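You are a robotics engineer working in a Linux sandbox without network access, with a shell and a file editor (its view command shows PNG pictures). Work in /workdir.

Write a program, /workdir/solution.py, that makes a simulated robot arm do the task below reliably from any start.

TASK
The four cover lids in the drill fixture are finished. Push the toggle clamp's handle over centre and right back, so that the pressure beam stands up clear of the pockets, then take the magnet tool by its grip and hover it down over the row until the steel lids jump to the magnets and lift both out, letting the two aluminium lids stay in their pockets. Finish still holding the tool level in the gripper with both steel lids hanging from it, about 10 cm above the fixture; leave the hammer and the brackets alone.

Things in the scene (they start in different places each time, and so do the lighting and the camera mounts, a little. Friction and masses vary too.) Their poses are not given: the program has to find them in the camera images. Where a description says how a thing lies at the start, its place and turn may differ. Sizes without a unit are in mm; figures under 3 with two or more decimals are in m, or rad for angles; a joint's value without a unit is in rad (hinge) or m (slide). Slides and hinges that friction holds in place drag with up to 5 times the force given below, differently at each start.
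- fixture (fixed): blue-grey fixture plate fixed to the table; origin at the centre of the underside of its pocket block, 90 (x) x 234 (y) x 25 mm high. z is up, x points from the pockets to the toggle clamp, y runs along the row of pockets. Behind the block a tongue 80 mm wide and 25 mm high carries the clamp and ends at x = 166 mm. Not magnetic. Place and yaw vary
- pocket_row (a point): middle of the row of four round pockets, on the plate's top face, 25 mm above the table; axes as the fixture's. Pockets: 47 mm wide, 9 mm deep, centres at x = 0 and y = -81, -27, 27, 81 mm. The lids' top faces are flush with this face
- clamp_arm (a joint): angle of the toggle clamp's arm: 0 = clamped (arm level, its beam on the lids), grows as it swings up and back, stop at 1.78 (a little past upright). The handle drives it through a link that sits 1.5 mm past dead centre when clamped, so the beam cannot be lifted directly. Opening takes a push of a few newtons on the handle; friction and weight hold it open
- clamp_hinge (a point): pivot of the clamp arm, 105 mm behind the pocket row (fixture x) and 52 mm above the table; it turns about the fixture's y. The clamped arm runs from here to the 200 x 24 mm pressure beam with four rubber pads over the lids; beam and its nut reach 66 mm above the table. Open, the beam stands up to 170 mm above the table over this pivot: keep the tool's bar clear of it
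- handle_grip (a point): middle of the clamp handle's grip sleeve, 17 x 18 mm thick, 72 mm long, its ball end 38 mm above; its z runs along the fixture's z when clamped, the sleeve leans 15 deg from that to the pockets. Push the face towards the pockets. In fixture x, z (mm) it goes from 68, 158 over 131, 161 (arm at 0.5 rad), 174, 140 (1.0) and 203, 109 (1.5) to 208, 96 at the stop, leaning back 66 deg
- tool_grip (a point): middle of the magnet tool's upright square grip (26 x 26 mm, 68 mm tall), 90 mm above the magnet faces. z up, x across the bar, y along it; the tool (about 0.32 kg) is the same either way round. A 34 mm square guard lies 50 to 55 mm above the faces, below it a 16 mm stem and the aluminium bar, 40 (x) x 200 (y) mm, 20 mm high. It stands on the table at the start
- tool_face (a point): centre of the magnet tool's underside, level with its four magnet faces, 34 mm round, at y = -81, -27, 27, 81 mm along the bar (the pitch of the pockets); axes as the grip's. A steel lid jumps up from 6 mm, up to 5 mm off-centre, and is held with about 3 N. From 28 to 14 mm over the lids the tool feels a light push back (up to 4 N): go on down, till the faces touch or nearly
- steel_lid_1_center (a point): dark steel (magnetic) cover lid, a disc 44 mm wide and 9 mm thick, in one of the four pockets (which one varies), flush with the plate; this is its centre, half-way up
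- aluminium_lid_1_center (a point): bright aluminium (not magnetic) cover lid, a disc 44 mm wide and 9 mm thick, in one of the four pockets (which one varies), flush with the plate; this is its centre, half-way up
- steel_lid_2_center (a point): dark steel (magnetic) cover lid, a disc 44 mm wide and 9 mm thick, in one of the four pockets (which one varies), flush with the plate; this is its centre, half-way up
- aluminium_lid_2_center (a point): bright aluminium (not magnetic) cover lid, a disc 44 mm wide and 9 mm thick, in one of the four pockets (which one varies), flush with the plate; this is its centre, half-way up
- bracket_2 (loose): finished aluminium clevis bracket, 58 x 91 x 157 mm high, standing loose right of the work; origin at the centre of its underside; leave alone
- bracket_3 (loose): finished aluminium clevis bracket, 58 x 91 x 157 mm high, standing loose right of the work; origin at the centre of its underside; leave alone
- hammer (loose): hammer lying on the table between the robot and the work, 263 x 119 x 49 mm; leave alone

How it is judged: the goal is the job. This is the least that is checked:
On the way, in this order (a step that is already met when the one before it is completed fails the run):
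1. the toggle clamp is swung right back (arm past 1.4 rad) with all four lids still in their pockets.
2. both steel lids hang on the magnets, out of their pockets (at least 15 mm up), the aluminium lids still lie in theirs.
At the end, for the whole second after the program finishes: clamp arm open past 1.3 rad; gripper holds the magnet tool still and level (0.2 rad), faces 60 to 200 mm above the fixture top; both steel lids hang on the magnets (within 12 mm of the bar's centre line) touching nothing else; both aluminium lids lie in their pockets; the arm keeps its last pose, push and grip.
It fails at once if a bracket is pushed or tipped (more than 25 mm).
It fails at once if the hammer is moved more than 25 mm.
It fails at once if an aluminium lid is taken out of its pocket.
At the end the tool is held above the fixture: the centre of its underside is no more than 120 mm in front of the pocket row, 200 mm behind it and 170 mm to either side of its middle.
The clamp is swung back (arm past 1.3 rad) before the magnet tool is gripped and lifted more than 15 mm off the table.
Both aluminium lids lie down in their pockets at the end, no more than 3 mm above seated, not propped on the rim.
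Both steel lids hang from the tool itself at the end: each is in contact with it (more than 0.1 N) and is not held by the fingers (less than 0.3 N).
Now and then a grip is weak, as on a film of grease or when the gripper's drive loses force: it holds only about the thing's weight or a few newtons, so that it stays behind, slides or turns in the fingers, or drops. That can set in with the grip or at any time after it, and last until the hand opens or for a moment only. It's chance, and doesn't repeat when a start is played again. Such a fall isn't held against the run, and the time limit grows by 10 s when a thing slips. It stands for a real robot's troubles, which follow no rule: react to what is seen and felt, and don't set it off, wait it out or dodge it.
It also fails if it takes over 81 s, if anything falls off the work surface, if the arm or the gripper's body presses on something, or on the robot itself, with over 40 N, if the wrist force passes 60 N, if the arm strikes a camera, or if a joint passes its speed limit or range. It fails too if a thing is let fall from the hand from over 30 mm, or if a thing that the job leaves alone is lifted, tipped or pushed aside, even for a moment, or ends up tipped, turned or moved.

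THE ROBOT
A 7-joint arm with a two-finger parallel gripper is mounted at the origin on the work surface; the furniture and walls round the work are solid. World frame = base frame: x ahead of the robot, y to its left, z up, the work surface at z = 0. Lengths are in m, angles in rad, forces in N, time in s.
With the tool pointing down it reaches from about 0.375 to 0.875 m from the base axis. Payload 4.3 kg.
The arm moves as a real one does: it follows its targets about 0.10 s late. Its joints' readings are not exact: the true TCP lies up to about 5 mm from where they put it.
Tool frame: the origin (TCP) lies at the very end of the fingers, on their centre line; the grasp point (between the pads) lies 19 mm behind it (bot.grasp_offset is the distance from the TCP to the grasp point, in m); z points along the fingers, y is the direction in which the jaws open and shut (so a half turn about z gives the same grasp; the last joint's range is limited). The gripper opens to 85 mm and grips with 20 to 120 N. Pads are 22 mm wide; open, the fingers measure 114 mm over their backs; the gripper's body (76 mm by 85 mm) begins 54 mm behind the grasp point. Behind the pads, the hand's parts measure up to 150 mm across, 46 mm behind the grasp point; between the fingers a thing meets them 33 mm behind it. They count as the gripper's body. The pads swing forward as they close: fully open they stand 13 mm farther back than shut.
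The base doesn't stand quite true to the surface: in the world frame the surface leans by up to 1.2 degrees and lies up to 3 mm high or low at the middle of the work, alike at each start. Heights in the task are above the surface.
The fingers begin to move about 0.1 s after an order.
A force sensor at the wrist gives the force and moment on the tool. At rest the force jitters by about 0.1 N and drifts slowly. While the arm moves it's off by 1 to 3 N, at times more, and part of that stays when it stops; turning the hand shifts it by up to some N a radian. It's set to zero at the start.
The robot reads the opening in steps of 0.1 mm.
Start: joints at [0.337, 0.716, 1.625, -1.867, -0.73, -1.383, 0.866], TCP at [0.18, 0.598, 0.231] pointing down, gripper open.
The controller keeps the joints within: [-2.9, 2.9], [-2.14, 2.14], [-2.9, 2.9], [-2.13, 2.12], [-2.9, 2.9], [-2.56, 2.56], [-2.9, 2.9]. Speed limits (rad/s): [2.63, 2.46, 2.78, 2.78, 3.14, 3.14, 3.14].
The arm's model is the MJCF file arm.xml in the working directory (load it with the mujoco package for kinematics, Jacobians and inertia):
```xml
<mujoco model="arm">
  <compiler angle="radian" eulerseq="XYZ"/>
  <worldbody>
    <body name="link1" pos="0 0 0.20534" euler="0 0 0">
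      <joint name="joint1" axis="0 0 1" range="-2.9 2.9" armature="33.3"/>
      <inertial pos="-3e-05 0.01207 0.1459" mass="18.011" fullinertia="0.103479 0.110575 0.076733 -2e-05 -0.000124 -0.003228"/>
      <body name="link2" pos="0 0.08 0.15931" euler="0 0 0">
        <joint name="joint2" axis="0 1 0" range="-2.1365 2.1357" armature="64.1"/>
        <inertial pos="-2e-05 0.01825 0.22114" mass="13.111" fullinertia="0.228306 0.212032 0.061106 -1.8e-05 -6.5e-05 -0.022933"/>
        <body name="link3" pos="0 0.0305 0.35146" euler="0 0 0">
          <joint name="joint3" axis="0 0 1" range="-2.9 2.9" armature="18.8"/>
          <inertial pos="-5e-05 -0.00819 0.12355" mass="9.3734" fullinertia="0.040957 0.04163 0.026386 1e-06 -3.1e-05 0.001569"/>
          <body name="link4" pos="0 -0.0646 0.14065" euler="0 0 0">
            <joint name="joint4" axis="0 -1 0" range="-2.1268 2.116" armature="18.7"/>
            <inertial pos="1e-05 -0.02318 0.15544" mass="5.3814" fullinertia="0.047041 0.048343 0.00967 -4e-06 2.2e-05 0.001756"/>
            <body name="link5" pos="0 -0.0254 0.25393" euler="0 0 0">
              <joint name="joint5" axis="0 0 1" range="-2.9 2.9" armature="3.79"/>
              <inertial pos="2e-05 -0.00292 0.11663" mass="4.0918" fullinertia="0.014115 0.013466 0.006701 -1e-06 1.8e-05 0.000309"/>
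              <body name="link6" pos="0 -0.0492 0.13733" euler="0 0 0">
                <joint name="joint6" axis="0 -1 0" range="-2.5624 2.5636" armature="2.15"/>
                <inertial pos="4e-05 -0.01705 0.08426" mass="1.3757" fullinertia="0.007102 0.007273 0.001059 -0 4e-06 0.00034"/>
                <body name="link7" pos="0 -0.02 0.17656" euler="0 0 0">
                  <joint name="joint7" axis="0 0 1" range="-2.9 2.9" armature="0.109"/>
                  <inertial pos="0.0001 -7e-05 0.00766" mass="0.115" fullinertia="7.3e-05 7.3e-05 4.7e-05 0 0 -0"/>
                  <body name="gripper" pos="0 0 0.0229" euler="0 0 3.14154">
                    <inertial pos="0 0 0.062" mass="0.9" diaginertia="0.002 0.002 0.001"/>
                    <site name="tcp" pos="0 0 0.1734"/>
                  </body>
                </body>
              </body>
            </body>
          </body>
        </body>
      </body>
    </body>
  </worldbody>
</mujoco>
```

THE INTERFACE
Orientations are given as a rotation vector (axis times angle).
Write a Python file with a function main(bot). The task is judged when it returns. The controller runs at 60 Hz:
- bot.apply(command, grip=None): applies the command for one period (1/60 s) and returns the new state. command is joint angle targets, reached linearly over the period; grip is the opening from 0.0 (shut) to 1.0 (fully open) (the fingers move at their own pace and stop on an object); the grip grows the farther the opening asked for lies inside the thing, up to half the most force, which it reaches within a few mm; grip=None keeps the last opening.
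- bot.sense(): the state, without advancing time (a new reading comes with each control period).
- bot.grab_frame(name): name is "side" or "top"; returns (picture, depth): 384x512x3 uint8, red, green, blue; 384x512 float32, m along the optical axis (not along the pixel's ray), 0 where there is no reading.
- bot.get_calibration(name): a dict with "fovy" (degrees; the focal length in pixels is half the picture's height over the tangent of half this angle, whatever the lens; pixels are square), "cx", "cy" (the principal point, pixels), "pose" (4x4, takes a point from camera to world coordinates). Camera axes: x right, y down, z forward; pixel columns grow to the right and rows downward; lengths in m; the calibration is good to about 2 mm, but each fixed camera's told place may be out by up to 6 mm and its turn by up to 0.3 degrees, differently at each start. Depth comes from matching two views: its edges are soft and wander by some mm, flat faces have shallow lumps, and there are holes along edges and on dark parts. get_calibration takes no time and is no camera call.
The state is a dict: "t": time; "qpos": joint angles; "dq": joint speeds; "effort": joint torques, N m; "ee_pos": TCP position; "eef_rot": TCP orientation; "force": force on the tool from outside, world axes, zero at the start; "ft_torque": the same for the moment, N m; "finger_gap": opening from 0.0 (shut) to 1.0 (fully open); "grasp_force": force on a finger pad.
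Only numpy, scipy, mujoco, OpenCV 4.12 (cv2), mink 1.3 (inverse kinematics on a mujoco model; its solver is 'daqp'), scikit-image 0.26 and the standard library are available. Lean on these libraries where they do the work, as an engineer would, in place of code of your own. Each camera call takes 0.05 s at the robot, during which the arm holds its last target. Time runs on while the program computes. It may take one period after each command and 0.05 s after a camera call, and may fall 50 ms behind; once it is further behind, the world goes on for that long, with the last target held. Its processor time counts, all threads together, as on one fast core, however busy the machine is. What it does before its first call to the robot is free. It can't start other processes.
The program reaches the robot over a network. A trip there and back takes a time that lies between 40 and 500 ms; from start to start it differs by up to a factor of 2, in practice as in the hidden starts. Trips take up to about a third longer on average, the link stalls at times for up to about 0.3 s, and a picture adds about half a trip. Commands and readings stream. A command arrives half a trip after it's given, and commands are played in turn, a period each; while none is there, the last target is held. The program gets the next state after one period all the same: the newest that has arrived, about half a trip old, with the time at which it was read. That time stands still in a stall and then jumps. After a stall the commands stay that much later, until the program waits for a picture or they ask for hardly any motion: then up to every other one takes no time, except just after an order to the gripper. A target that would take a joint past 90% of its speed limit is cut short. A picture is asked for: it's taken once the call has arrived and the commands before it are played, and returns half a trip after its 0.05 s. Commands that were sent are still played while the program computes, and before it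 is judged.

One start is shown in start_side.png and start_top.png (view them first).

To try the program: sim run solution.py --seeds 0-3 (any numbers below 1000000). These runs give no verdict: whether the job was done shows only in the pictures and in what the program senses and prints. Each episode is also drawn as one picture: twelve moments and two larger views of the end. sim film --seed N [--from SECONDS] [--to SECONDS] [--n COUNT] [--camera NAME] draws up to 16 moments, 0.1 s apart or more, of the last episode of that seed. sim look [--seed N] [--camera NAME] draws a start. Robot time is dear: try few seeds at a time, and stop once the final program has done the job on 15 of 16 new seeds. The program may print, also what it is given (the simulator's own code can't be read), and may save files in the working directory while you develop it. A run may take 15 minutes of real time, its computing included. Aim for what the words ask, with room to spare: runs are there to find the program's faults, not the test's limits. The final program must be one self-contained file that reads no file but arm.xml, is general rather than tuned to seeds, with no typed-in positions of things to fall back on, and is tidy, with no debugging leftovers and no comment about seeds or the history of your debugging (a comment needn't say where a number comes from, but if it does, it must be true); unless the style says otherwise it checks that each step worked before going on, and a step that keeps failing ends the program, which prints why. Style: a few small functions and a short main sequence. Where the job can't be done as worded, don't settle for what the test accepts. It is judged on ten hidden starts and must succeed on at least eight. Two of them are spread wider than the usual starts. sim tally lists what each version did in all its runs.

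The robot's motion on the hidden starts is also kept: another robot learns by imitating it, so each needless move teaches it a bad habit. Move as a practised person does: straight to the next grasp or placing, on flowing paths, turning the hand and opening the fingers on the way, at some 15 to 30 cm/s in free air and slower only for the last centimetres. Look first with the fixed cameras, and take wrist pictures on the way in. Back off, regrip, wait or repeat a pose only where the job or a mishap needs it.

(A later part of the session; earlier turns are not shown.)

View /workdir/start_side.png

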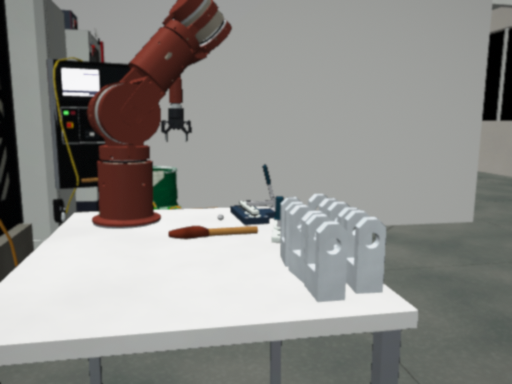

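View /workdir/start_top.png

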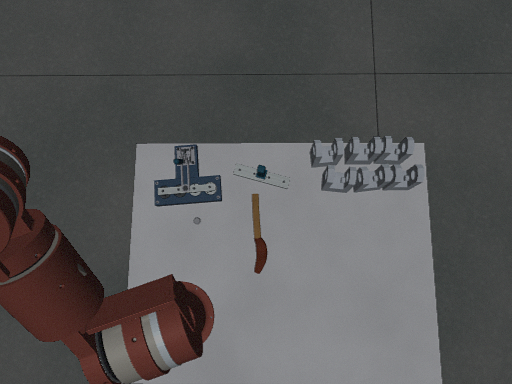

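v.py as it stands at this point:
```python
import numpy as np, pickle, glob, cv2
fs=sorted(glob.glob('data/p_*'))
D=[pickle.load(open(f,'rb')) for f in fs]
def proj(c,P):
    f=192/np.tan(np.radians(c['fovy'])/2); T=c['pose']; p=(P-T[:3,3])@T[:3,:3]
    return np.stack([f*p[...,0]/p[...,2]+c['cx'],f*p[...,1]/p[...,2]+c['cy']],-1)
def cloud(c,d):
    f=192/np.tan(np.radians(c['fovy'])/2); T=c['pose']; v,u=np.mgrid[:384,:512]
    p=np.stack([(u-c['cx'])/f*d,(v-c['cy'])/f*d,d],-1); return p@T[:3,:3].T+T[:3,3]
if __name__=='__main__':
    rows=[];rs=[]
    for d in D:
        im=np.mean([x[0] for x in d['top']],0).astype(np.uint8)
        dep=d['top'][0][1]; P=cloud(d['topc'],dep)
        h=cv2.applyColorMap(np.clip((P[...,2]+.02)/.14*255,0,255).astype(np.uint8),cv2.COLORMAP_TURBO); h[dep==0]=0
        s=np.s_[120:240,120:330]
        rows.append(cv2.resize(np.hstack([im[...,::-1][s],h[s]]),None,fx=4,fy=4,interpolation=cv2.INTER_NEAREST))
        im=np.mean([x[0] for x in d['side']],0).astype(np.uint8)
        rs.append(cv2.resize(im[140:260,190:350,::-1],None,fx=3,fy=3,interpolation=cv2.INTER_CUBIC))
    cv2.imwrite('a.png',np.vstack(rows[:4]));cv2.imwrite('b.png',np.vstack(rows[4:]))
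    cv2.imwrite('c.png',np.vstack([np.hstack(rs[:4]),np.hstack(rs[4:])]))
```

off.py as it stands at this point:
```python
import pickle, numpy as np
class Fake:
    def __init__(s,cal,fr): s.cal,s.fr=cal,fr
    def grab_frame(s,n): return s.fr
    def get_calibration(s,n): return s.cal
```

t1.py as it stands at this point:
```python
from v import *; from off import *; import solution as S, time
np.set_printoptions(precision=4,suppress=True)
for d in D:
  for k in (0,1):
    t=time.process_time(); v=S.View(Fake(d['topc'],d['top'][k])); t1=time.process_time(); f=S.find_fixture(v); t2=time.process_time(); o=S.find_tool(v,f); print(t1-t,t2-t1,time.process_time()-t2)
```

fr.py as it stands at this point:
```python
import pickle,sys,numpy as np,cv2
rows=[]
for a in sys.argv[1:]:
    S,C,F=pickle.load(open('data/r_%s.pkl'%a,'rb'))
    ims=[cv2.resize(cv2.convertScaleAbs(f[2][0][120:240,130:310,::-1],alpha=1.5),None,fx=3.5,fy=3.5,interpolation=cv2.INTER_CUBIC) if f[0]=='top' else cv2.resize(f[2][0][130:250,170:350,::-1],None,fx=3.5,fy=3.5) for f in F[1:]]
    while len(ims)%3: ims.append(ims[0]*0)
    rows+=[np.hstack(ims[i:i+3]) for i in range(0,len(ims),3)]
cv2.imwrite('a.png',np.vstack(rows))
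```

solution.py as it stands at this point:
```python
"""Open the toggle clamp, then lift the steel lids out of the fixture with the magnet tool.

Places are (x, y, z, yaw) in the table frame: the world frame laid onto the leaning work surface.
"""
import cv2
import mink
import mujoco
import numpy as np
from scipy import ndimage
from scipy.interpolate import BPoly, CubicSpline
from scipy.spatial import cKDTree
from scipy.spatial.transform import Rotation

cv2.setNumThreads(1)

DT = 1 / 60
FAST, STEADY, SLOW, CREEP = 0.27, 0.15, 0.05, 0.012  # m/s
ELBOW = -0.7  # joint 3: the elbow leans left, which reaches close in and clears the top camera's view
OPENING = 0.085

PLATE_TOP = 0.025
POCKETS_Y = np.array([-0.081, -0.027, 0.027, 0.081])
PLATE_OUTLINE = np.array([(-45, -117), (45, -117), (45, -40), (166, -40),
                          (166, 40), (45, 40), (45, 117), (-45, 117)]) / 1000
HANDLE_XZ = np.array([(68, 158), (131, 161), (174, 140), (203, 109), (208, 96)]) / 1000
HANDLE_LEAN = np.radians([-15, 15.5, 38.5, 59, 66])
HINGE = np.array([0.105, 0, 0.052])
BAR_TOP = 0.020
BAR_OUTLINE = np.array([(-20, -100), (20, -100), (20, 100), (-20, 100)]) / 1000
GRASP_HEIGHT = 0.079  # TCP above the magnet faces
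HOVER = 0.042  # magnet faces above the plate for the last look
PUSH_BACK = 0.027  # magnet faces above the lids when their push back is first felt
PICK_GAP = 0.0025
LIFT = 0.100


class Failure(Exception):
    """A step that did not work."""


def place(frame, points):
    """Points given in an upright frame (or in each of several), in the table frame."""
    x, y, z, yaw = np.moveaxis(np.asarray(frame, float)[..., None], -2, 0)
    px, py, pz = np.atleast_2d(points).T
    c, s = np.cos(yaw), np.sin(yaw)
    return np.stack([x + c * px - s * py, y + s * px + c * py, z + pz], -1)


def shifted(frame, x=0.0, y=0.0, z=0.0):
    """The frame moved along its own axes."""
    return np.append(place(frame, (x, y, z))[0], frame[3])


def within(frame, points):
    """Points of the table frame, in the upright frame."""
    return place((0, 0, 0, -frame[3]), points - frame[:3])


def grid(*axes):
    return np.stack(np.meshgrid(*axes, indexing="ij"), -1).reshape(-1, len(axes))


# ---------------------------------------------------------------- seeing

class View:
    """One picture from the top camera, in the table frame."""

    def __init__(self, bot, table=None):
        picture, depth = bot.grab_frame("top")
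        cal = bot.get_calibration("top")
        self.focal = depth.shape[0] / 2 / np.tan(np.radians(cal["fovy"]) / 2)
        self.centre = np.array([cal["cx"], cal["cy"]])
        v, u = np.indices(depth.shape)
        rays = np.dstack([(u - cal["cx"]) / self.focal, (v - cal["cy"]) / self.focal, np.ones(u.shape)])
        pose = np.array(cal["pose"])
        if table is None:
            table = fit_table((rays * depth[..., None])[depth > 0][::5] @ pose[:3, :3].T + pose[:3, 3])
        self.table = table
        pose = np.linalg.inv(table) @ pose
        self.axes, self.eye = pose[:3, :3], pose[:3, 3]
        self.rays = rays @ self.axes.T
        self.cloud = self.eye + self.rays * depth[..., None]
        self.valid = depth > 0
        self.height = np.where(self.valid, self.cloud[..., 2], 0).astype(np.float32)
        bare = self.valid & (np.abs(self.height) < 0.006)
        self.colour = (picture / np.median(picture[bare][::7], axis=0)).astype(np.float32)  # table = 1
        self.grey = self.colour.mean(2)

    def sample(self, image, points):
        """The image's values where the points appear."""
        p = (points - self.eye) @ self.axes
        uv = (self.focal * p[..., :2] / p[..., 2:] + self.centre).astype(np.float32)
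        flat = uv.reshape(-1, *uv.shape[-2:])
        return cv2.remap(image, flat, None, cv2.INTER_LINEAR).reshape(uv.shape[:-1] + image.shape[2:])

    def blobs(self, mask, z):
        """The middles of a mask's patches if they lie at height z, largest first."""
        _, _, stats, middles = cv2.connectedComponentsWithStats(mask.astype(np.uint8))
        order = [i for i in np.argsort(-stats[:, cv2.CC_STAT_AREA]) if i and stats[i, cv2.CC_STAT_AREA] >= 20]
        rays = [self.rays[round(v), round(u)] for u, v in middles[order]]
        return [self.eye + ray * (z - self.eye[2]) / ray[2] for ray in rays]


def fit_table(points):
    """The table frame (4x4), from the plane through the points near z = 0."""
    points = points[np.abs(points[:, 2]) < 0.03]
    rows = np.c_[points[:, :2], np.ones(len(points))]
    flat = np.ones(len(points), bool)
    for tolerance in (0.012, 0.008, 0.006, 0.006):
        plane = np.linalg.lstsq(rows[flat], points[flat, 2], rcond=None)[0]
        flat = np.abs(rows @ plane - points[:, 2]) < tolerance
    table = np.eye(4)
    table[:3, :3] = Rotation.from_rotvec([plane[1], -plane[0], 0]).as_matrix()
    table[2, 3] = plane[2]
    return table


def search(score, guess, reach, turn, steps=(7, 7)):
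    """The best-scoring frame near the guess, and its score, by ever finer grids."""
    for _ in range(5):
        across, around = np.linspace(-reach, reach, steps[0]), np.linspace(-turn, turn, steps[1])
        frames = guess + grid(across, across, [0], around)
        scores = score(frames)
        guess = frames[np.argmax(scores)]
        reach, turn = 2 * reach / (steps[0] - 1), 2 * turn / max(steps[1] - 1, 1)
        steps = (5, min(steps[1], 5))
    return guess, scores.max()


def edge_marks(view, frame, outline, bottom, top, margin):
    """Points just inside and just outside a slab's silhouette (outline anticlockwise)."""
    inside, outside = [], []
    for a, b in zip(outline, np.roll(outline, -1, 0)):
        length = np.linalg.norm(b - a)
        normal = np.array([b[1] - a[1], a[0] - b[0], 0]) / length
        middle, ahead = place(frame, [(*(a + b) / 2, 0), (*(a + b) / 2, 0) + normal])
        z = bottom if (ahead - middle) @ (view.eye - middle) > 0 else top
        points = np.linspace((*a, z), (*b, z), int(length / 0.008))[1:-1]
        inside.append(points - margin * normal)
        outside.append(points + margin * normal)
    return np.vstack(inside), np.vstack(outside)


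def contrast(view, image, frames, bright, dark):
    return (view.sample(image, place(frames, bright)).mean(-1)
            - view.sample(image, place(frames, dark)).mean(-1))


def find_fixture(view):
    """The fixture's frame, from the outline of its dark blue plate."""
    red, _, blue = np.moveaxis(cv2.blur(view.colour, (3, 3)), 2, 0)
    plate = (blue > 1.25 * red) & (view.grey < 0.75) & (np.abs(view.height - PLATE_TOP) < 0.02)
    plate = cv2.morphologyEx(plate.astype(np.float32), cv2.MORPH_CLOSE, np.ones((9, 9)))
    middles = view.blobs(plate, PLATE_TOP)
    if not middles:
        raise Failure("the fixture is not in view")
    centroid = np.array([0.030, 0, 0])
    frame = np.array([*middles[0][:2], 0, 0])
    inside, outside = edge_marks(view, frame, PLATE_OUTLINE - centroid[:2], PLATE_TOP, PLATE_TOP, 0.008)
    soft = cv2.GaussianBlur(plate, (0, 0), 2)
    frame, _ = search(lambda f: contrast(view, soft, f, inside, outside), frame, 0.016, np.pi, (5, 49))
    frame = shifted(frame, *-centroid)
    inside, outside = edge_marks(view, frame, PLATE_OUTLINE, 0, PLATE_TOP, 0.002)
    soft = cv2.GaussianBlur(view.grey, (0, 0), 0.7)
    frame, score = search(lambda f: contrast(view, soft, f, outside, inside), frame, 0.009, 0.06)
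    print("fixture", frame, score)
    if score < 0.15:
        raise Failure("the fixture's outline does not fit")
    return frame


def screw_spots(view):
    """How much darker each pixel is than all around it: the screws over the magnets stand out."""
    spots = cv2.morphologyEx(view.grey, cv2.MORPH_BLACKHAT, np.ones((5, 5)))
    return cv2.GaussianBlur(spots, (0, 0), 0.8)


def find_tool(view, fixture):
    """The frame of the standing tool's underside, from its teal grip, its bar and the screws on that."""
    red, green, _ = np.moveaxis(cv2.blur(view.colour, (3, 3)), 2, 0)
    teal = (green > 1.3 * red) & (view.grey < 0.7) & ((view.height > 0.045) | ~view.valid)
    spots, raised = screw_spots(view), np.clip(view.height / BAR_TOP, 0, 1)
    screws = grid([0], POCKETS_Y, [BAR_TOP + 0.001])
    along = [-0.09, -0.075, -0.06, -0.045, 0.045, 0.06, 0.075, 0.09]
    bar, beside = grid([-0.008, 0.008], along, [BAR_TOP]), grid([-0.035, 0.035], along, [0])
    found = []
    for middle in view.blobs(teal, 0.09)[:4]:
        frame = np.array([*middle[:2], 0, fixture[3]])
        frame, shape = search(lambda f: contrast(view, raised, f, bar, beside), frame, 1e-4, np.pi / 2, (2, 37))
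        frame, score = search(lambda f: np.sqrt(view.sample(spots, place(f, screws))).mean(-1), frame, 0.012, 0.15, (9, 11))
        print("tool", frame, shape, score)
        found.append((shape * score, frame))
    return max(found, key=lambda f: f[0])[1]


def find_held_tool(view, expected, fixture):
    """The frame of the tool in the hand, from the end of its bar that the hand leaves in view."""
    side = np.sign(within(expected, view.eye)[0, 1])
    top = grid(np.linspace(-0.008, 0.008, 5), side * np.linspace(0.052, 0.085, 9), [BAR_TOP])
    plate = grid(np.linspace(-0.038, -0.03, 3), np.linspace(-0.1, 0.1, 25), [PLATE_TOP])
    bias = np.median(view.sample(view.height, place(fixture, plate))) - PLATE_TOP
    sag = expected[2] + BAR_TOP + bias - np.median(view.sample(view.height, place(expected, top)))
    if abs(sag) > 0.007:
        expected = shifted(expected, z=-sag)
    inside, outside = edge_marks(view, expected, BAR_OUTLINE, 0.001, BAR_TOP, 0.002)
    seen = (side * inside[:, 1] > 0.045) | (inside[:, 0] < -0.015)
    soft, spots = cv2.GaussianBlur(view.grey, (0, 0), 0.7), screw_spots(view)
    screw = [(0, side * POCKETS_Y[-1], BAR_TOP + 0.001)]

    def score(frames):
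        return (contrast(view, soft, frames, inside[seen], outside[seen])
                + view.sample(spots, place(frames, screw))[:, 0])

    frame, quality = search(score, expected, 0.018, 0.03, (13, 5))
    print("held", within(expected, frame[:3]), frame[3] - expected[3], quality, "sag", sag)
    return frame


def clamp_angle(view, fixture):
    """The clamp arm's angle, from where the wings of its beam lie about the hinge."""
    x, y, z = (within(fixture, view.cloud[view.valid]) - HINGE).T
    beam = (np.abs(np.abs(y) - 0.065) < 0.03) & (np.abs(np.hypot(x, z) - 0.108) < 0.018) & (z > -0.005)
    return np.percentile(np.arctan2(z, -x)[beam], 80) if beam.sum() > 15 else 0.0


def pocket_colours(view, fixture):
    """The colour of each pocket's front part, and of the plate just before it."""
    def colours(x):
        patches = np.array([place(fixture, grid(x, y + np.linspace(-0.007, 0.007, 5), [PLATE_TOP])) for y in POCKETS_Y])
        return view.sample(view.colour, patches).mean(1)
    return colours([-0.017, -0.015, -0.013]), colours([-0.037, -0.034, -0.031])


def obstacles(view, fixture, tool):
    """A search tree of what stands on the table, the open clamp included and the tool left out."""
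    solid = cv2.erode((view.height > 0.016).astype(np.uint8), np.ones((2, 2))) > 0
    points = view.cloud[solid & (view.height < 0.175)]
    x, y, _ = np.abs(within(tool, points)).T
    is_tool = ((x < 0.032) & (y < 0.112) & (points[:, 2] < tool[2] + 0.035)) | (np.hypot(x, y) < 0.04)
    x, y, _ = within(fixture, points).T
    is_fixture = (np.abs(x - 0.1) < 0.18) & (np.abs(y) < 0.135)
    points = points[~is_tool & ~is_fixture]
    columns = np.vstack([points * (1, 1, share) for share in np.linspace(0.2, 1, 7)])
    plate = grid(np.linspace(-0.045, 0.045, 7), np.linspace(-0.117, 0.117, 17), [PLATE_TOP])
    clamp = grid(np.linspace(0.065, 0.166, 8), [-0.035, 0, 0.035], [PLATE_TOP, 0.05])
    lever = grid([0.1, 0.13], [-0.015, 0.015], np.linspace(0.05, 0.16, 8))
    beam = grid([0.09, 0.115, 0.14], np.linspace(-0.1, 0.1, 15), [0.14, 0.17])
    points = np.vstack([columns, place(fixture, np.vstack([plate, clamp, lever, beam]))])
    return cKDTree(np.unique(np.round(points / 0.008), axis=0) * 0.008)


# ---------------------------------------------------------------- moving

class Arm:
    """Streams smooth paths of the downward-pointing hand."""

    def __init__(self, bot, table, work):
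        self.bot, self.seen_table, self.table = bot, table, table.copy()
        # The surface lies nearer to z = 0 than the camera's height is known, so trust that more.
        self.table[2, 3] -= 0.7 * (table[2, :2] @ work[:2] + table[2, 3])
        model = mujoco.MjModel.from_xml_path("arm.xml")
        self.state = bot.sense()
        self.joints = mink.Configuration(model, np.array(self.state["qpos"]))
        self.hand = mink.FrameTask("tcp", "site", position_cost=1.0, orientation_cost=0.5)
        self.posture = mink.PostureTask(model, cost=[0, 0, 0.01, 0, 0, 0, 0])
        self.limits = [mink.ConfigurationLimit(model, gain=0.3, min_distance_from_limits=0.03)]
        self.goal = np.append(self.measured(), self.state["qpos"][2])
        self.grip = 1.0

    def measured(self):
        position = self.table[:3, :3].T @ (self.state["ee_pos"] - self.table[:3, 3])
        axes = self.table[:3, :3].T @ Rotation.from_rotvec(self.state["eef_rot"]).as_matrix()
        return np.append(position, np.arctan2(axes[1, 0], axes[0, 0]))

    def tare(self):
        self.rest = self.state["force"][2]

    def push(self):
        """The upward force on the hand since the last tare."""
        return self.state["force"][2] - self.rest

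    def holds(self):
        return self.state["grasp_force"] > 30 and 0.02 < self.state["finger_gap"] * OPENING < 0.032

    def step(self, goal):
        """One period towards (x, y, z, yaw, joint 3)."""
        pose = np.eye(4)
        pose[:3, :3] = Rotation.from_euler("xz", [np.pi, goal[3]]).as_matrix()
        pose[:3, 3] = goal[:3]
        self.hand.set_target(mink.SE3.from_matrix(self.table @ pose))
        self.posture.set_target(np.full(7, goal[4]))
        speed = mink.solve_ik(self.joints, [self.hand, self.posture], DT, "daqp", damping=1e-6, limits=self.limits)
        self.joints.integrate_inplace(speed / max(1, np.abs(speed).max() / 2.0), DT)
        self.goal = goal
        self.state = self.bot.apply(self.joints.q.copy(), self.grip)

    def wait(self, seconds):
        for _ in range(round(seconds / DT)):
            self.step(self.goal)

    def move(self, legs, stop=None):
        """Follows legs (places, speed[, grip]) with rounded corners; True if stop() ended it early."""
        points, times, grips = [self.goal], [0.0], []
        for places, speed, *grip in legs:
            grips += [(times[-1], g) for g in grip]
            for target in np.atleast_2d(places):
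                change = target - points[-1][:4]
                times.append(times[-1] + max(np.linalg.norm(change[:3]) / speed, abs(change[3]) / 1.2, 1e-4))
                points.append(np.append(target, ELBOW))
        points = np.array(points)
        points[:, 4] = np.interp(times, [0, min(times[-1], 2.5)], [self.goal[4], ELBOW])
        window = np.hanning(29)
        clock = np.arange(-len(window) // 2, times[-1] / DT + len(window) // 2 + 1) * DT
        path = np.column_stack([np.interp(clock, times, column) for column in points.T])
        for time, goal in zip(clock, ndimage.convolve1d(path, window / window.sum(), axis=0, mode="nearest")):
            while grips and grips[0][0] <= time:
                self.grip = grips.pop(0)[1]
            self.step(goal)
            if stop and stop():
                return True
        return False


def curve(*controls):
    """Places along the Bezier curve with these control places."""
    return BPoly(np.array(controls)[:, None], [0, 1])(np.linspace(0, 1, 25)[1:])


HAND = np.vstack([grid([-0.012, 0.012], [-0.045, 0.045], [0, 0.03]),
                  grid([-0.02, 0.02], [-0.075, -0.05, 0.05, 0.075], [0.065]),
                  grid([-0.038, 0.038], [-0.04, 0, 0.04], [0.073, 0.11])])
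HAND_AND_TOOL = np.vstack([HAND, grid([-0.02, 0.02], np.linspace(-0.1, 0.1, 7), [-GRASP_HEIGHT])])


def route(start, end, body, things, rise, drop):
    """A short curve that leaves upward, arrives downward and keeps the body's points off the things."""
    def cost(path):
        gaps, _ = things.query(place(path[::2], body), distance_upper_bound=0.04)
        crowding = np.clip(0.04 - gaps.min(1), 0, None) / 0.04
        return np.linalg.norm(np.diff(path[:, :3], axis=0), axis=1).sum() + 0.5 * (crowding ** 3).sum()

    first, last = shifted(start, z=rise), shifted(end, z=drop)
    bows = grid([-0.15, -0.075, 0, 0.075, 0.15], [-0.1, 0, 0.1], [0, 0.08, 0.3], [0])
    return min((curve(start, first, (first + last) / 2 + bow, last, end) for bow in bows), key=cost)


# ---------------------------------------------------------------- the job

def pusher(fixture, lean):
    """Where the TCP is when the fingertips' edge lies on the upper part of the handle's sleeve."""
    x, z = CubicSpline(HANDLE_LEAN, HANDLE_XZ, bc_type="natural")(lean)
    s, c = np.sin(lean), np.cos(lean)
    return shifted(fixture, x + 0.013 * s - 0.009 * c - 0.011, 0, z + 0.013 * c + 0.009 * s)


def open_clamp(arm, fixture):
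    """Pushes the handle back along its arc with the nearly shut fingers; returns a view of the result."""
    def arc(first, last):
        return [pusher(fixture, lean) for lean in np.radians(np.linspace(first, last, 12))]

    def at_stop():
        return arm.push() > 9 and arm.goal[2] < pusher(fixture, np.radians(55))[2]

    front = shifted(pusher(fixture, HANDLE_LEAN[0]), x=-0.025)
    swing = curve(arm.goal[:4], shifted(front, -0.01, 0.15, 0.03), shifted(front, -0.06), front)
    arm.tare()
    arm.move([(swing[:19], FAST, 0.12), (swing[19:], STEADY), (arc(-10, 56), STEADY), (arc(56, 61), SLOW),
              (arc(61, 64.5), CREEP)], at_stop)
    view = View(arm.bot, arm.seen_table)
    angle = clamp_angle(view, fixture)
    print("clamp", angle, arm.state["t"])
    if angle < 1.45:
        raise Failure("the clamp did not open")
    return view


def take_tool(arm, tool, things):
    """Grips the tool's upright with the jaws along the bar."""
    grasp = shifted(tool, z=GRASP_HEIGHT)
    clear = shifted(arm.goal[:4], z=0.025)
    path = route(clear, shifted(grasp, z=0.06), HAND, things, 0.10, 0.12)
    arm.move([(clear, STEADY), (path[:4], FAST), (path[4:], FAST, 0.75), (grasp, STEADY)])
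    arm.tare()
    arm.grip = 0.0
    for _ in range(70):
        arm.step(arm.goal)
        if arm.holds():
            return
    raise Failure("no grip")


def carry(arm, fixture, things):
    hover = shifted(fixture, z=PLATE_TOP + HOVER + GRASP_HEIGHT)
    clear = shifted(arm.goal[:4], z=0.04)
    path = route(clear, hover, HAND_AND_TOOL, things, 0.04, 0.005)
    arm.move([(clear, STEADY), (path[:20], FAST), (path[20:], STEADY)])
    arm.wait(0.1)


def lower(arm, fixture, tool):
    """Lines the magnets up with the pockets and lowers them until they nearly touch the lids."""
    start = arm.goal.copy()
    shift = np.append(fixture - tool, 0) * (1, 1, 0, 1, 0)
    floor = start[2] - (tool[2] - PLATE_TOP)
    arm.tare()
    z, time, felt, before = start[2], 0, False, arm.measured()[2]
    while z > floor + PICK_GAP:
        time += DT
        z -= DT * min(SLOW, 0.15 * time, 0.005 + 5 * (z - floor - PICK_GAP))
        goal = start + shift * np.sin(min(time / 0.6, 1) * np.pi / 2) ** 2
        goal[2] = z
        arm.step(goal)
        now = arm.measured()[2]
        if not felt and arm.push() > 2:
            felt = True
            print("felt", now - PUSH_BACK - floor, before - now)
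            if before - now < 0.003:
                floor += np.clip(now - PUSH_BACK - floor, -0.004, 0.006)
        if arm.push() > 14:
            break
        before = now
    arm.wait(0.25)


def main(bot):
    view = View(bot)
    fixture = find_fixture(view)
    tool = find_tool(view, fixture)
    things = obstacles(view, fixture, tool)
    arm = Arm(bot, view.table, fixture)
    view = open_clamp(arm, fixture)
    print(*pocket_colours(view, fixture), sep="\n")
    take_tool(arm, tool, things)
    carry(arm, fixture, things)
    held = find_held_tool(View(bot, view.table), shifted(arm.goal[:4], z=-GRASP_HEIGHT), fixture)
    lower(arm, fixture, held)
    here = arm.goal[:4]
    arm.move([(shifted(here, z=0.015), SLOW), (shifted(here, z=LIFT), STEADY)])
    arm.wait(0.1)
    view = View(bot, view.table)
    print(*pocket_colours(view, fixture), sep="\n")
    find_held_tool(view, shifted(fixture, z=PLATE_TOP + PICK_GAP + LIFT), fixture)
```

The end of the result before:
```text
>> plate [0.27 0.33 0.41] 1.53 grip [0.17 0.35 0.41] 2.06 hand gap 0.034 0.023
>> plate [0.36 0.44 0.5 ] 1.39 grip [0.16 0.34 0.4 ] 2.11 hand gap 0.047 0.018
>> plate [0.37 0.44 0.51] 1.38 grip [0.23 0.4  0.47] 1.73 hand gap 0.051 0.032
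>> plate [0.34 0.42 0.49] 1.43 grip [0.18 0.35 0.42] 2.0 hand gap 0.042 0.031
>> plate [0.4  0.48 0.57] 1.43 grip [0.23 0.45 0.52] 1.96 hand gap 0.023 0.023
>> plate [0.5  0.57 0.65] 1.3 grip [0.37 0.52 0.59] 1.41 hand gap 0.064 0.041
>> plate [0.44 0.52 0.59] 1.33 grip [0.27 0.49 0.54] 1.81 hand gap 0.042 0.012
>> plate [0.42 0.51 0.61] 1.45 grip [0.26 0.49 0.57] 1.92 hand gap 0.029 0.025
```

```bash
cd /workdir; cat > solution.py <<'E'
"""Open the toggle clamp, then lift the steel lids out of the fixture with the magnet tool.

A frame is (x, y, z, yaw), upright, in table coordinates: the world's, laid onto the leaning surface.
"""
import cv2
import mink
import mujoco
import numpy as np
from scipy import ndimage
from scipy.interpolate import BPoly, CubicSpline
from scipy.spatial import cKDTree
from scipy.spatial.transform import Rotation

cv2.setNumThreads(1)

DT = 1 / 60
FAST, STEADY, SLOW, CREEP = 0.27, 0.15, 0.05, 0.012  # m/s
ELBOW = -0.7  # joint 3: leaning left, the arm reaches close in and keeps out of the top camera's view
OPENING = 0.085

PLATE_TOP = 0.025
PLATE_OUTLINE = np.array([(-45, -117), (45, -117), (45, -40), (166, -40),
                          (166, 40), (45, 40), (45, 117), (-45, 117)]) / 1000
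POCKETS_Y = np.array([-0.081, -0.027, 0.027, 0.081])
HINGE = np.array([0.105, 0, 0.052])
ARM_ANGLES = np.array([0, 0.5, 1.0, 1.5, 1.78])
HANDLE_XZ = np.array([(68, 158), (131, 161), (174, 140), (203, 109), (208, 96)]) / 1000
HANDLE_LEAN = np.array([-15, 15.5, 38.5, 59, 66])  # degrees

BAR_TOP = 0.020
GRASP, HIGH_GRASP = 0.079, 0.092  # TCP above the magnet faces; the second lifts the hand over a bracket
HOVER = 0.042  # this and the next three: magnet faces above the lids
PUSH_BACK = 0.027
PICK_GAP = 0.0025
LIFT = 0.100


class Failure(Exception):
    """The job cannot go on."""


def grid(*axes):
    return np.stack(np.meshgrid(*axes, indexing="ij"), -1).reshape(-1, len(axes))


def place(frame, points):
    """Points given in a frame (or in each of several), in table coordinates."""
    x, y, z, yaw = np.moveaxis(np.asarray(frame, float)[..., None], -2, 0)
    px, py, pz = np.atleast_2d(points).T
    c, s = np.cos(yaw), np.sin(yaw)
    return np.stack([x + c * px - s * py, y + s * px + c * py, z + pz], -1)


def within(frame, points):
    """Points given in table coordinates, in the frame."""
    return place((0, 0, 0, -frame[3]), points - frame[:3])


def shifted(frame, x=0.0, y=0.0, z=0.0):
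    """The frame moved along its own axes."""
    return np.append(place(frame, (x, y, z))[0], frame[3])


# ---------------------------------------------------------------- seeing

class View:
    """One picture from the top camera, in table coordinates, its colours relative to the bare table's."""

    def __init__(self, bot, table=None):
        picture, depth = bot.grab_frame("top")
        cal = bot.get_calibration("top")
        self.focal = depth.shape[0] / 2 / np.tan(np.radians(cal["fovy"]) / 2)
        self.centre = np.array([cal["cx"], cal["cy"]])
        self.valid = depth > 0
        v, u = np.indices(depth.shape)
        rays = np.dstack([(u - cal["cx"]) / self.focal, (v - cal["cy"]) / self.focal, np.ones(u.shape)])
        pose = np.array(cal["pose"])
        if table is None:
            table = fit_table((rays * depth[..., None])[self.valid][::5] @ pose[:3, :3].T + pose[:3, 3])
        self.table = table
        pose = np.linalg.inv(table) @ pose
        self.axes, self.eye = pose[:3, :3], pose[:3, 3]
        self.rays = rays @ self.axes.T
        self.cloud = self.eye + self.rays * depth[..., None]
        self.height = np.where(self.valid, self.cloud[..., 2], 0).astype(np.float32)
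        bare = self.valid & (np.abs(self.height) < 0.006)
        self.colour = (picture / np.median(picture[bare][::7], axis=0)).astype(np.float32)
        self.grey = self.colour.mean(2)
        self.spots = cv2.GaussianBlur(cv2.morphologyEx(self.grey, cv2.MORPH_BLACKHAT, np.ones((5, 5))), (0, 0), 0.8)

    def sample(self, image, frames, points):
        """The image's values where the points of a frame (or of each of several) appear."""
        p = (place(frames, points) - self.eye) @ self.axes
        uv = (self.focal * p[..., :2] / p[..., 2:] + self.centre).astype(np.float32)
        values = cv2.remap(image, uv.reshape(-1, *uv.shape[-2:]), None, cv2.INTER_LINEAR)
        return values.reshape(uv.shape[:-1] + image.shape[2:])

    def contrast(self, image, frames, high, low):
        return self.sample(image, frames, high).mean(-1) - self.sample(image, frames, low).mean(-1)

    def blobs(self, mask, z):
        """The middles (x, y) of a mask's patches, taken to lie at height z, largest first."""
        _, _, stats, middles = cv2.connectedComponentsWithStats(mask.astype(np.uint8))
        areas = stats[:, cv2.CC_STAT_AREA]
        rays = [self.rays[round(middles[i, 1]), round(middles[i, 0])]
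                for i in np.argsort(-areas) if i and areas[i] >= 15]
        return [(self.eye + ray * (z - self.eye[2]) / ray[2])[:2] for ray in rays]


def fit_table(points):
    """The table's pose in the world (4x4), from the plane through the points near z = 0."""
    points = points[np.abs(points[:, 2]) < 0.03]
    rows = np.c_[points[:, :2], np.ones(len(points))]
    flat = np.ones(len(points), bool)
    for tolerance in (0.012, 0.008, 0.006, 0.006):
        plane = np.linalg.lstsq(rows[flat], points[flat, 2], rcond=None)[0]
        flat = np.abs(rows @ plane - points[:, 2]) < tolerance
    table = np.eye(4)
    table[:3, :3] = Rotation.from_rotvec([plane[1], -plane[0], 0]).as_matrix()
    table[2, 3] = plane[2]
    return table


def search(score, guess, reach, turn, places=7, turns=7):
    """The best-scoring frame near the guess, and its score, by ever finer grids."""
    for _ in range(5):
        across = np.linspace(-reach, reach, places)
        frames = guess + grid(across, across, [0], np.linspace(-turn, turn, turns))
        scores = score(frames)
        guess = frames[np.argmax(scores)]
        reach, turn = 2 * reach / max(places - 1, 1), 2 * turn / max(turns - 1, 1)
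        places, turns = min(places, 5), min(turns, 5)
    return guess, scores.max()


def plate_marks(view, frame, margin):
    """Points just inside and just outside the silhouette of the fixture's plate."""
    inside, outside = [], []
    eye = within(frame, view.eye)[0]
    for a, b in zip(PLATE_OUTLINE, np.roll(PLATE_OUTLINE, -1, 0)):
        length = np.linalg.norm(b - a)
        normal = np.array([b[1] - a[1], a[0] - b[0], 0]) / length
        z = 0 if normal[:2] @ (eye[:2] - a) > 0 else PLATE_TOP
        points = np.linspace((*a, z), (*b, z), int(length / 0.008))[1:-1]
        inside.append(points - margin * normal)
        outside.append(points + margin * normal)
    return np.vstack(inside), np.vstack(outside)


def find_fixture(view):
    """The fixture's frame, from the outline of its dark blue plate."""
    red, _, blue = np.moveaxis(cv2.blur(view.colour, (3, 3)), 2, 0)
    plate = (blue - red > 0.07) & (view.grey < 0.8) & (np.abs(view.height - PLATE_TOP) < 0.02)
    plate = cv2.morphologyEx(plate.astype(np.float32), cv2.MORPH_CLOSE, np.ones((9, 9)))
    blurred, sharp = cv2.GaussianBlur(plate, (0, 0), 2), cv2.GaussianBlur(view.grey, (0, 0), 0.7)
    centroid = np.array([0.030, 0, 0])
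    for middle in view.blobs(plate, PLATE_TOP)[:3]:
        frame = np.array([*middle, 0, 0])
        inside, outside = plate_marks(view, frame, 0.008) - centroid
        frame, _ = search(lambda f: view.contrast(blurred, f, inside, outside), frame, 0.016, np.pi, 5, 49)
        frame = shifted(frame, *-centroid)
        inside, outside = plate_marks(view, frame, 0.002)
        frame, score = search(lambda f: view.contrast(sharp, f, outside, inside), frame, 0.009, 0.06)
        if score > 0.13:
            return frame
    raise Failure("the fixture is not to be seen")


def find_tool(view, fixture):
    """The frame of the standing tool's underside, from its teal grip, its bar and the screws on that."""
    red, green, _ = np.moveaxis(cv2.blur(view.colour, (3, 3)), 2, 0)
    teal = (green > 1.1 * red + 0.04) & (view.grey < 0.75) & ((view.height > 0.06) | ~view.valid)
    along = [-0.09, -0.075, -0.06, -0.045, 0.045, 0.06, 0.075, 0.09]
    bar, beside = grid([-0.008, 0.008], along, [BAR_TOP]), grid([-0.033, 0.033], along, [0])
    screws, spots = grid([0], POCKETS_Y, [BAR_TOP]), np.sqrt(view.spots)
    best, tool = 0.22, None
    for middle in view.blobs(teal, 0.1)[:6]:
        x, y, _ = np.abs(within(fixture, np.append(middle, 0))[0])
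        level = PLATE_TOP if x < 0.055 and y < 0.125 else 0
        raised = np.clip((view.height - level) / BAR_TOP, 0, 1)
        frame = np.array([*view_down(view, middle, 0.1, 0.1 + level), level, fixture[3]])
        frame, _ = search(lambda f: view.contrast(raised, f, bar, beside), frame, 0, np.pi / 2, 1, 37)
        frame, score = search(lambda f: view.sample(spots, f, screws).mean(-1), frame, 0.015, 0.15, 11, 11)
        score *= view.contrast(raised, frame, bar, beside)
        if score > best:
            best, tool = score, frame
    if tool is None:
        raise Failure("the magnet tool is not to be seen standing upright")
    return tool


def find_held_tool(view, expected, fixture):
    """The frame of the tool in the hand and how far it has slid down, from the ends of its bar."""
    near = POCKETS_Y[-1] * np.sign(within(expected, view.eye)[0, 1])
    end = grid(np.linspace(-0.008, 0.008, 5), near * np.linspace(0.7, 1.05, 9), [BAR_TOP])
    plate = grid(np.linspace(-0.036, -0.028, 3), np.linspace(-0.1, 0.1, 25), [PLATE_TOP])
    bar_top = np.median(view.sample(view.height, expected, end))
    plate_top = np.median(view.sample(view.height, fixture, plate))
    slid = expected[2] - (bar_top - BAR_TOP) + (plate_top - PLATE_TOP)
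    slid = min(slid, expected[2] - PLATE_TOP) if abs(slid) > 0.009 else 0.0
    expected = shifted(expected, z=-slid)

    ring = [(0.008 * np.cos(a), 0.008 * np.sin(a), BAR_TOP) for a in np.arange(8) * np.pi / 4]

    def screw(frames):
        """High on a dark spot with bright bar all round it."""
        surround = view.sample(view.grey, frames, ring).min(-1)
        return view.sample(view.spots, frames, (0, 0, BAR_TOP))[..., 0] * (surround > 0.6)

    first, score = search(screw, shifted(expected, y=near), 0.018, 0, 19, 1)
    if score < 0.1:
        return expected, slid
    second, score = search(screw, shifted(first, y=-2 * near), 0.005, 0, 7, 1)
    if score > 0.1:
        first[3] += within(first, second[:3])[0, 0] / (2 * near)
    return shifted(first, y=-near), slid


def clamp_angle(view, fixture):
    """The clamp arm's angle, from where the wings of its beam lie about the hinge."""
    x, y, z = (within(fixture, view.cloud[view.valid]) - HINGE).T
    beam = (np.abs(np.abs(y) - 0.065) < 0.03) & (np.abs(np.hypot(x, z) - 0.108) < 0.018) & (z > -0.005)
    return np.percentile(np.arctan2(z, -x)[beam], 80) if beam.sum() > 15 else 0.0


def pocket_colours(view, fixture):
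    """The colour of each pocket's front part, and that of the plate just before it."""
    def colours(x):
        patches = [grid(x, y + np.linspace(-0.007, 0.007, 5), [PLATE_TOP]) for y in POCKETS_Y]
        return np.array([view.sample(view.colour, fixture, patch).mean(0) for patch in patches])

    return colours([-0.018, -0.016, -0.014]), colours([-0.037, -0.034, -0.031])


def steel_lids_out(before, now, fixture):
    """Whether the two dark lids have given way to the plate's colour, the bright ones staying."""
    lids, _ = pocket_colours(before, fixture)
    pockets, plate = pocket_colours(now, fixture)
    empty = np.linalg.norm(pockets - plate, axis=1) < np.linalg.norm(pockets - lids, axis=1)
    steel, aluminium = np.split(np.argsort(lids.sum(1)), 2)
    return empty[steel].all() and not empty[aluminium].any()


def obstacles(view, fixture, tool):
    """A search tree of what stands on the table, with the clamp open and without the tool."""
    solid = cv2.erode((view.height > 0.016).astype(np.uint8), np.ones((2, 2))) > 0
    points = view.cloud[solid & (view.height < 0.175)]
    x, y, _ = np.abs(within(tool, points)).T
    is_tool = ((x < 0.032) & (y < 0.112) & (points[:, 2] < 0.035)) | (np.hypot(x, y) < 0.04)
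    x, y, _ = within(fixture, points).T
    is_fixture = (np.abs(x - 0.06) < 0.13) & (np.abs(y) < 0.135)
    columns = [points[~is_tool & ~is_fixture] * (1, 1, share) for share in np.linspace(0.2, 1, 7)]
    plate = grid(np.linspace(-0.045, 0.045, 7), np.linspace(-0.117, 0.117, 17), [PLATE_TOP])
    clamp = grid(np.linspace(0.065, 0.166, 8), [-0.035, 0, 0.035], [PLATE_TOP, 0.05])
    lever = grid([0.1, 0.13], [-0.015, 0.015], np.linspace(0.05, 0.16, 8))
    beam = grid([0.09, 0.115, 0.14], np.linspace(-0.1, 0.1, 15), [0.14, 0.17])
    points = np.vstack(columns + [place(fixture, part) for part in (plate, clamp, lever, beam)])
    return cKDTree(np.unique(np.round(points / 0.008), axis=0) * 0.008)


# ---------------------------------------------------------------- moving

HAND = np.vstack([grid([-0.012, 0.012], [-0.045, 0.045], [0, 0.03]),
                  grid([-0.02, 0.02], [-0.075, -0.05, 0.05, 0.075], [0.065]),
                  grid([-0.038, 0.038], [-0.04, 0, 0.04], [0.073, 0.11])])
BAR = grid([-0.02, 0.02], np.linspace(-0.1, 0.1, 7), [0])


class Arm:
    """Streams smooth paths of the downward-pointing hand, its jaws along the frame's y."""

    def __init__(self, bot, table, work):
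        self.bot, self.seen_table, self.table = bot, table, table.copy()
        # The surface lies nearer to z = 0 than the camera's height is known, so that counts for more.
        self.table[2, 3] -= 0.7 * (table[2, :2] @ work[:2] + table[2, 3])
        model = mujoco.MjModel.from_xml_path("arm.xml")
        self.state = bot.sense()
        self.joints = mink.Configuration(model, np.array(self.state["qpos"]))
        self.hand = mink.FrameTask("tcp", "site", position_cost=1.0, orientation_cost=0.5)
        self.posture = mink.PostureTask(model, cost=[0, 0, 0.01, 0, 0, 0, 0])
        self.limits = [mink.ConfigurationLimit(model, gain=0.3, min_distance_from_limits=0.03)]
        self.goal, self.elbow, self.grip = self.measured(), self.state["qpos"][2], 1.0
        self.hang = GRASP  # how far the held tool's faces lie below the TCP

    def measured(self):
        position = self.table[:3, :3].T @ (self.state["ee_pos"] - self.table[:3, 3])
        axes = self.table[:3, :3].T @ Rotation.from_rotvec(self.state["eef_rot"]).as_matrix()
        return np.append(position, np.arctan2(axes[1, 0], axes[0, 0]))

    def upward_force(self):
        return self.state["force"][2]

    def is_empty(self):
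        return self.state["finger_gap"] * OPENING < 0.018

    def grips_firmly(self):
        return self.state["grasp_force"] > 30 and 0.018 < self.state["finger_gap"] * OPENING < 0.032

    def look(self):
        view = View(self.bot, self.seen_table)
        self.state = self.bot.sense()
        return view

    def step(self, goal):
        """One control period towards the goal frame."""
        pose = np.eye(4)
        pose[:3, :3] = Rotation.from_euler("xz", [np.pi, goal[3]]).as_matrix()
        pose[:3, 3] = goal[:3]
        self.hand.set_target(mink.SE3.from_matrix(self.table @ pose))
        self.posture.set_target(np.full(7, self.elbow))
        speed = mink.solve_ik(self.joints, [self.hand, self.posture], DT, "daqp", damping=1e-6, limits=self.limits)
        self.joints.integrate_inplace(speed / max(1, np.abs(speed).max() / 2.0), DT)
        self.goal = goal
        self.state = self.bot.apply(self.joints.q.copy(), self.grip)

    def wait(self, seconds, until=lambda: False):
        for _ in range(round(seconds / DT)):
            if until():
                break
            self.step(self.goal)

    def move(self, legs, until=lambda: False):
        """Follows legs of (frames, speed[, grip]), rounding the corners and the changes of speed."""
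        frames, times, grips = [self.goal], [0.0], []
        for targets, speed, *grip in legs:
            grips += [(times[-1], opening) for opening in grip]
            for target in np.atleast_2d(targets):
                change = target - frames[-1]
                times.append(times[-1] + max(np.linalg.norm(change[:3]) / speed, abs(change[3]) / 1.2, 1e-4))
                frames.append(target)
        window = np.hanning(29)
        clock = np.arange(-(len(window) // 2), times[-1] / DT + len(window) // 2) * DT
        path = [np.interp(clock, times, column) for column in np.transpose(frames)]
        path.append(np.interp(clock, [0, min(times[-1], 2.3)], [self.elbow, ELBOW]))
        for time, row in zip(clock, ndimage.convolve1d(path, window / window.sum(), mode="nearest").T):
            if until():
                break
            while grips and grips[0][0] <= time:
                self.grip = grips.pop(0)[1]
            self.elbow = row[4]
            self.step(row[:4])


def curve(*controls):
    """24 frames along the Bezier curve with these control frames."""
    return BPoly(np.array(controls)[:, None], [0, 1])(np.linspace(0, 1, 25)[1:])


def route(start, end, body, things, rise, drop):
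    """A short curve that leaves upward, arrives downward and keeps the body's points off the things."""
    def cost(path):
        gaps, _ = things.query(place(path[::2], body), distance_upper_bound=0.04)
        crowding = np.clip(0.04 - gaps.min(1), 0, None) / 0.04
        return np.linalg.norm(np.diff(path[:, :3], axis=0), axis=1).sum() + 0.5 * (crowding ** 3).sum()

    first, last = shifted(start, z=rise), shifted(end, z=drop)
    bows = grid([-0.15, -0.075, 0, 0.075, 0.15], [-0.1, 0, 0.1], [0, 0.08, 0.3], [0])
    return min((curve(start, first, (first + last) / 2 + bow, last, end) for bow in bows), key=cost)


# ---------------------------------------------------------------- the job

def pusher(fixture, lean):
    """The TCP's frame when the fingertips' edge lies on the upper part of the handle's sleeve."""
    x, z = CubicSpline(HANDLE_LEAN, HANDLE_XZ, bc_type="natural")(lean)
    s, c = np.sin(np.radians(lean)), np.cos(np.radians(lean))
    return shifted(fixture, x + 0.013 * s - 0.009 * c - 0.011, 0, z + 0.013 * c + 0.009 * s)


def push_handle(arm, fixture, approach, first, last):
    """Follows the approach, then the handle's arc between two leans, ending early at the clamp's stop."""
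    def arc(start, end):
        return [pusher(fixture, lean) for lean in np.linspace(start, end, 12)]

    rest, low = arm.upward_force(), pusher(fixture, 57)[2]
    legs = [(arc(first, 56), STEADY), (arc(56, 61), SLOW), (arc(61, last), CREEP)]
    arm.move(approach + legs, until=lambda: arm.upward_force() - rest > (9 if arm.measured()[2] < low else 25))


def open_clamp(arm, fixture):
    """Pushes the handle right back with the nearly shut fingers; returns a view of the bared lids."""
    lean, aim = HANDLE_LEAN[0], fixture
    front = shifted(pusher(fixture, lean), x=-0.025)
    swing = curve(arm.goal, shifted(front, -0.015, 0.13, 0.03), shifted(front, -0.065), front)
    approach = [(swing[:17], FAST, 0.13), (swing[17:], STEADY)]
    for last, aside in ((64.5, 0.01), (68, -0.01), (70, 0)):
        push_handle(arm, aim, approach, lean + 5, last)
        view = arm.look()
        angle = clamp_angle(view, fixture)
        if angle > 1.45:
            return view
        print(f"the clamp is open only {angle:.2f} rad")
        lean = min(np.interp(angle, ARM_ANGLES, HANDLE_LEAN), 50)
        aim = shifted(fixture, y=aside if angle < 1.2 else 0)
        front = shifted(pusher(aim, lean), x=-0.03, z=0.01)
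        over = [shifted(frame, z=0.23 - frame[2]) for frame in (arm.goal, front)]
        approach = [(over, FAST), (front, STEADY)]
    raise Failure("the clamp does not open")


def close_on_tool(arm):
    """Shuts the fingers on the tool's grip, afresh if they hold weakly."""
    for _ in range(3):
        arm.grip = 0.0
        arm.wait(1.3, until=arm.grips_firmly)
        if arm.grips_firmly() or arm.is_empty():
            return
        print("the grip is weak")
        arm.grip = 0.55
        arm.wait(0.6)
    raise Failure("the fingers get no firm grip on the tool")


def take_tool(arm, tool, things):
    """Comes down over the tool and grips its upright with the jaws along the bar."""
    room, _ = things.query(place(shifted(tool, z=GRASP), HAND))
    arm.hang = GRASP if room.min() > 0.025 else HIGH_GRASP
    grasp, clear = shifted(tool, z=arm.hang), shifted(arm.goal, z=0.025 if arm.goal[2] < 0.2 else 0)
    path = route(clear, shifted(tool, z=0.14), HAND, things, max(0.23 - clear[2], 0), 0.1)
    arm.move([(clear, STEADY), (path[:4], FAST), (path[4:], FAST, 0.75), (grasp, STEADY)])
    close_on_tool(arm)


def carry(arm, fixture, things, height):
    """Lifts the tool and brings it to the height over the pocket row; stops if it leaves the fingers."""
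    end = shifted(fixture, z=PLATE_TOP + height + arm.hang)
    clear = shifted(arm.goal, z=0.055)
    path = route(clear, end, np.vstack([HAND, BAR - (0, 0, arm.hang)]), things, 0.02, 0)
    arm.move([(clear, STEADY), (path[:20], FAST), (path[20:], STEADY)], until=arm.is_empty)
    arm.wait(0.15)


def lower(arm, fixture, held, careful):
    """Lines the magnets up with the pockets and lowers them onto the lids.

    The arm is too stiff to run into the plate, so it stops just short, taking the height from where the
    push back sets in. With careful (lids may hang on, or the tool has slid) it creeps until it touches.
    """
    start, above, rest = arm.goal, arm.measured()[2], arm.upward_force()
    shift = (fixture - held + arm.measured() - start) * (1, 1, 0, 1)
    gaps, speeds, limit = (([0.014, 0.018, 0.04, 0.08], [0.005, 0.025, 0.04, STEADY], 6) if careful
                           else ([PICK_GAP, 0.0115], [0.005, SLOW], 14))
    z, time, felt = start[2], 0.0, careful
    while arm.upward_force() - rest < limit and not arm.is_empty():
        gap = z - arm.hang - PLATE_TOP
        if gap <= (-0.007 if careful else PICK_GAP):
            break
        time += DT
        z -= DT * min(np.interp(gap, gaps, speeds), 0.15 * time)
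        goal = start + shift * np.sin(min(time / 0.6, 1) * np.pi / 2) ** 2
        arm.step(np.array([goal[0], goal[1], z, goal[3]]))
        now = arm.measured()[2]
        if not felt and arm.upward_force() - rest > 2.2:
            felt = True
            arm.hang = max((above + now) / 2 - PUSH_BACK - PLATE_TOP, arm.hang - 0.005)
        above = now
    arm.wait(0 if careful else 0.2)


def regrip(arm):
    """Takes a fresh hold of the tool, which stands on the plate between the fingers."""
    arm.grip, arm.hang = 0.65, GRASP
    arm.wait(0.35)
    arm.move([(shifted(arm.goal, z=PLATE_TOP + GRASP - arm.goal[2]), STEADY)])
    close_on_tool(arm)


def lift(arm):
    top = shifted(arm.goal, z=PLATE_TOP + LIFT + arm.hang - arm.goal[2])
    arm.move([(shifted(arm.goal, z=0.015), SLOW), (top, STEADY)], until=arm.is_empty)
    arm.wait(0.15)


def find_lost_tool(arm, fixture):
    """Moves the hand up and behind, out of the camera's way, and looks for the tool."""
    up = shifted(arm.goal, z=0.23 - arm.goal[2])
    arm.move([(up, FAST), (shifted(up, x=0.06), FAST, 0.75)])
    return find_tool(arm.look(), fixture)


def fetch_lids(arm, fixture, tool, things, lids_view):
    """Picks the lids up with the tool, and takes the tool afresh whenever it has slipped."""
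    been_down = False
    take_tool(arm, tool, things)
    carry(arm, fixture, things, HOVER)
    for _ in range(7):
        if arm.is_empty():
            print("the tool has left the fingers")
            tool = find_lost_tool(arm, fixture)
            been_down = been_down or tool[2] > 0
            take_tool(arm, tool, things)
            carry(arm, fixture, things, LIFT if been_down else HOVER)
            continue
        view = arm.look()
        if arm.is_empty():
            continue
        held, slid = find_held_tool(view, shifted(arm.measured(), z=-arm.hang), fixture)
        arm.hang += slid
        slipped = slid > 0 or not arm.grips_firmly()
        if been_down and not slipped and steel_lids_out(lids_view, view, fixture):
            return
        if been_down or slipped:
            print("the tool has slipped" if slipped else "a steel lid has stayed behind")
        lower(arm, fixture, held, careful=been_down or slipped)
        been_down = True
        if slipped or not arm.grips_firmly():
            regrip(arm)
        lift(arm)
    raise Failure("the steel lids do not come out on the tool")


def main(bot):
    try:
        view = View(bot)
        fixture = find_fixture(view)
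        tool = find_tool(view, fixture)
        things = obstacles(view, fixture, tool)
        arm = Arm(bot, view.table, fixture)
        lids_view = open_clamp(arm, fixture)
        fetch_lids(arm, fixture, tool, things, lids_view)
        print("done: the tool is held over the fixture and both steel lids are out of their pockets")
    except Failure as reason:
        print("stopped:", reason)
E
python - <<'E'
s=open('solution.py').read()
s=s.replace("frame = np.array([*view_down(view, middle, 0.1, 0.1 + level), level, fixture[3]])","frame = np.array([*middle + (view.eye[:2] - middle) * level / view.eye[2], level, fixture[3]])")
open('solution.py','w').write(s)
E
cat > wrap.txt <<'E'

_main = main
def _trace(name, fmt):
    f=globals()[name]
    def g(*a,**k):
        r=f(*a,**k); print('  ',name,fmt(a,r)); return r
    globals()[name]=g
_trace('find_fixture',lambda a,r:r); _trace('find_tool',lambda a,r:r); _trace('clamp_angle',lambda a,r:round(r,2))
_trace('find_held_tool',lambda a,r:(within(a[2],r[0][:3])[0]*1000).round(1).tolist()+['dyaw',round(r[0][3]-a[1][3],3),'yaw',round(r[0][3]-a[2][3],3),'slid',round(r[1],4)])
_trace('lower',lambda a,r:(round(a[0].hang,4),a[0].state['t']))
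class _Log:
    def __init__(s, b): s.b=b; s.grasp_offset=b.grasp_offset; s.S=[]; s.F=[]; s.C=[]
    def apply(s, c, grip=None):
        r=s.b.apply(c,_inject(s,grip)); s.S.append(r); s.C.append((np.array(c),grip)); return r
    def sense(s): return s.b.sense()
    def get_calibration(s,n): return s.b.get_calibration(n)
    def grab_frame(s,n):
        r=s.b.grab_frame(n); s.F.append((n,len(s.S),r,s.b.get_calibration(n))); return r
def _inject(s,g): return g
def main(bot):
    import pickle
    np.set_printoptions(precision=4,suppress=True,legacy='1.25')
    l=_Log(bot); c=bot.get_calibration('top')['pose']
    name='%05d'%(abs(c[0,3]*1e7+c[1,3]*3e7)%100000); print('log',name)
    try: _main(l); l.grab_frame('side')
    finally: pickle.dump((l.S,l.C,l.F),open('data/r_%s.pkl'%name,'wb'))
E
cat > t1.py <<'E'
from v import *; from off import *; import solution as S
np.set_printoptions(precision=4,suppress=True)
for d in D:
    v=S.View(Fake(d['topc'],d['top'][0])); f=S.find_fixture(v); print(f,S.find_tool(v,f))
for a in '44585 66879 34116 93636 71590 55348'.split():
    St,C,F=pickle.load(open('data/r_%s.pkl'%a,'rb'))
    v0=S.View(Fake(F[0][3],F[0][2])); fx=S.find_fixture(v0)
    V=[S.View(Fake(f[3],f[2]),v0.table) for f in F if f[0]=='top']
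    h,s=S.find_held_tool(V[2],S.shifted(fx,z=.067),fx); print(h-fx,s,S.steel_lids_out(V[1],V[3],fx),S.steel_lids_out(V[1],V[1],fx))
E
python t1.py
```

```text
[0.4159 0.0535 0.     0.1089] [ 0.5146 -0.3158  0.      0.1484]
[ 0.4273 -0.0097  0.     -0.0982] [ 0.5258 -0.3054  0.      0.3484]
[ 0.421  -0.0113  0.      0.0133] [ 0.4082 -0.4423  0.      0.0087]
[ 0.4351  0.0516  0.     -0.119 ] [ 0.5048 -0.3575  0.     -0.2015]
[ 0.4091 -0.0882  0.     -0.1057] [ 0.4755 -0.4551  0.     -0.076 ]
[ 0.4171 -0.0563  0.     -0.0265] [ 0.5305 -0.2991  0.     -0.0451]
[ 0.425  -0.0953  0.     -0.0523] [ 0.4928 -0.3644  0.      0.2859]
[ 0.4277 -0.0672  0.     -0.061 ] [ 0.3939 -0.4189  0.     -0.0511]
[ 0.001 -0.001  0.067  0.   ] 0.0 True False
[0.0031 0.0086 0.067  0.    ] 0.0 True False
[0.0006 0.0004 0.067  0.0145] 0.0 True False
[ 0.0019 -0.0025  0.067   0.0365] 0.0 True False
[0.0055 0.0023 0.067  0.    ] 0.0 True False
[0.002  0.0018 0.067  0.0135] 0.0 True False
```

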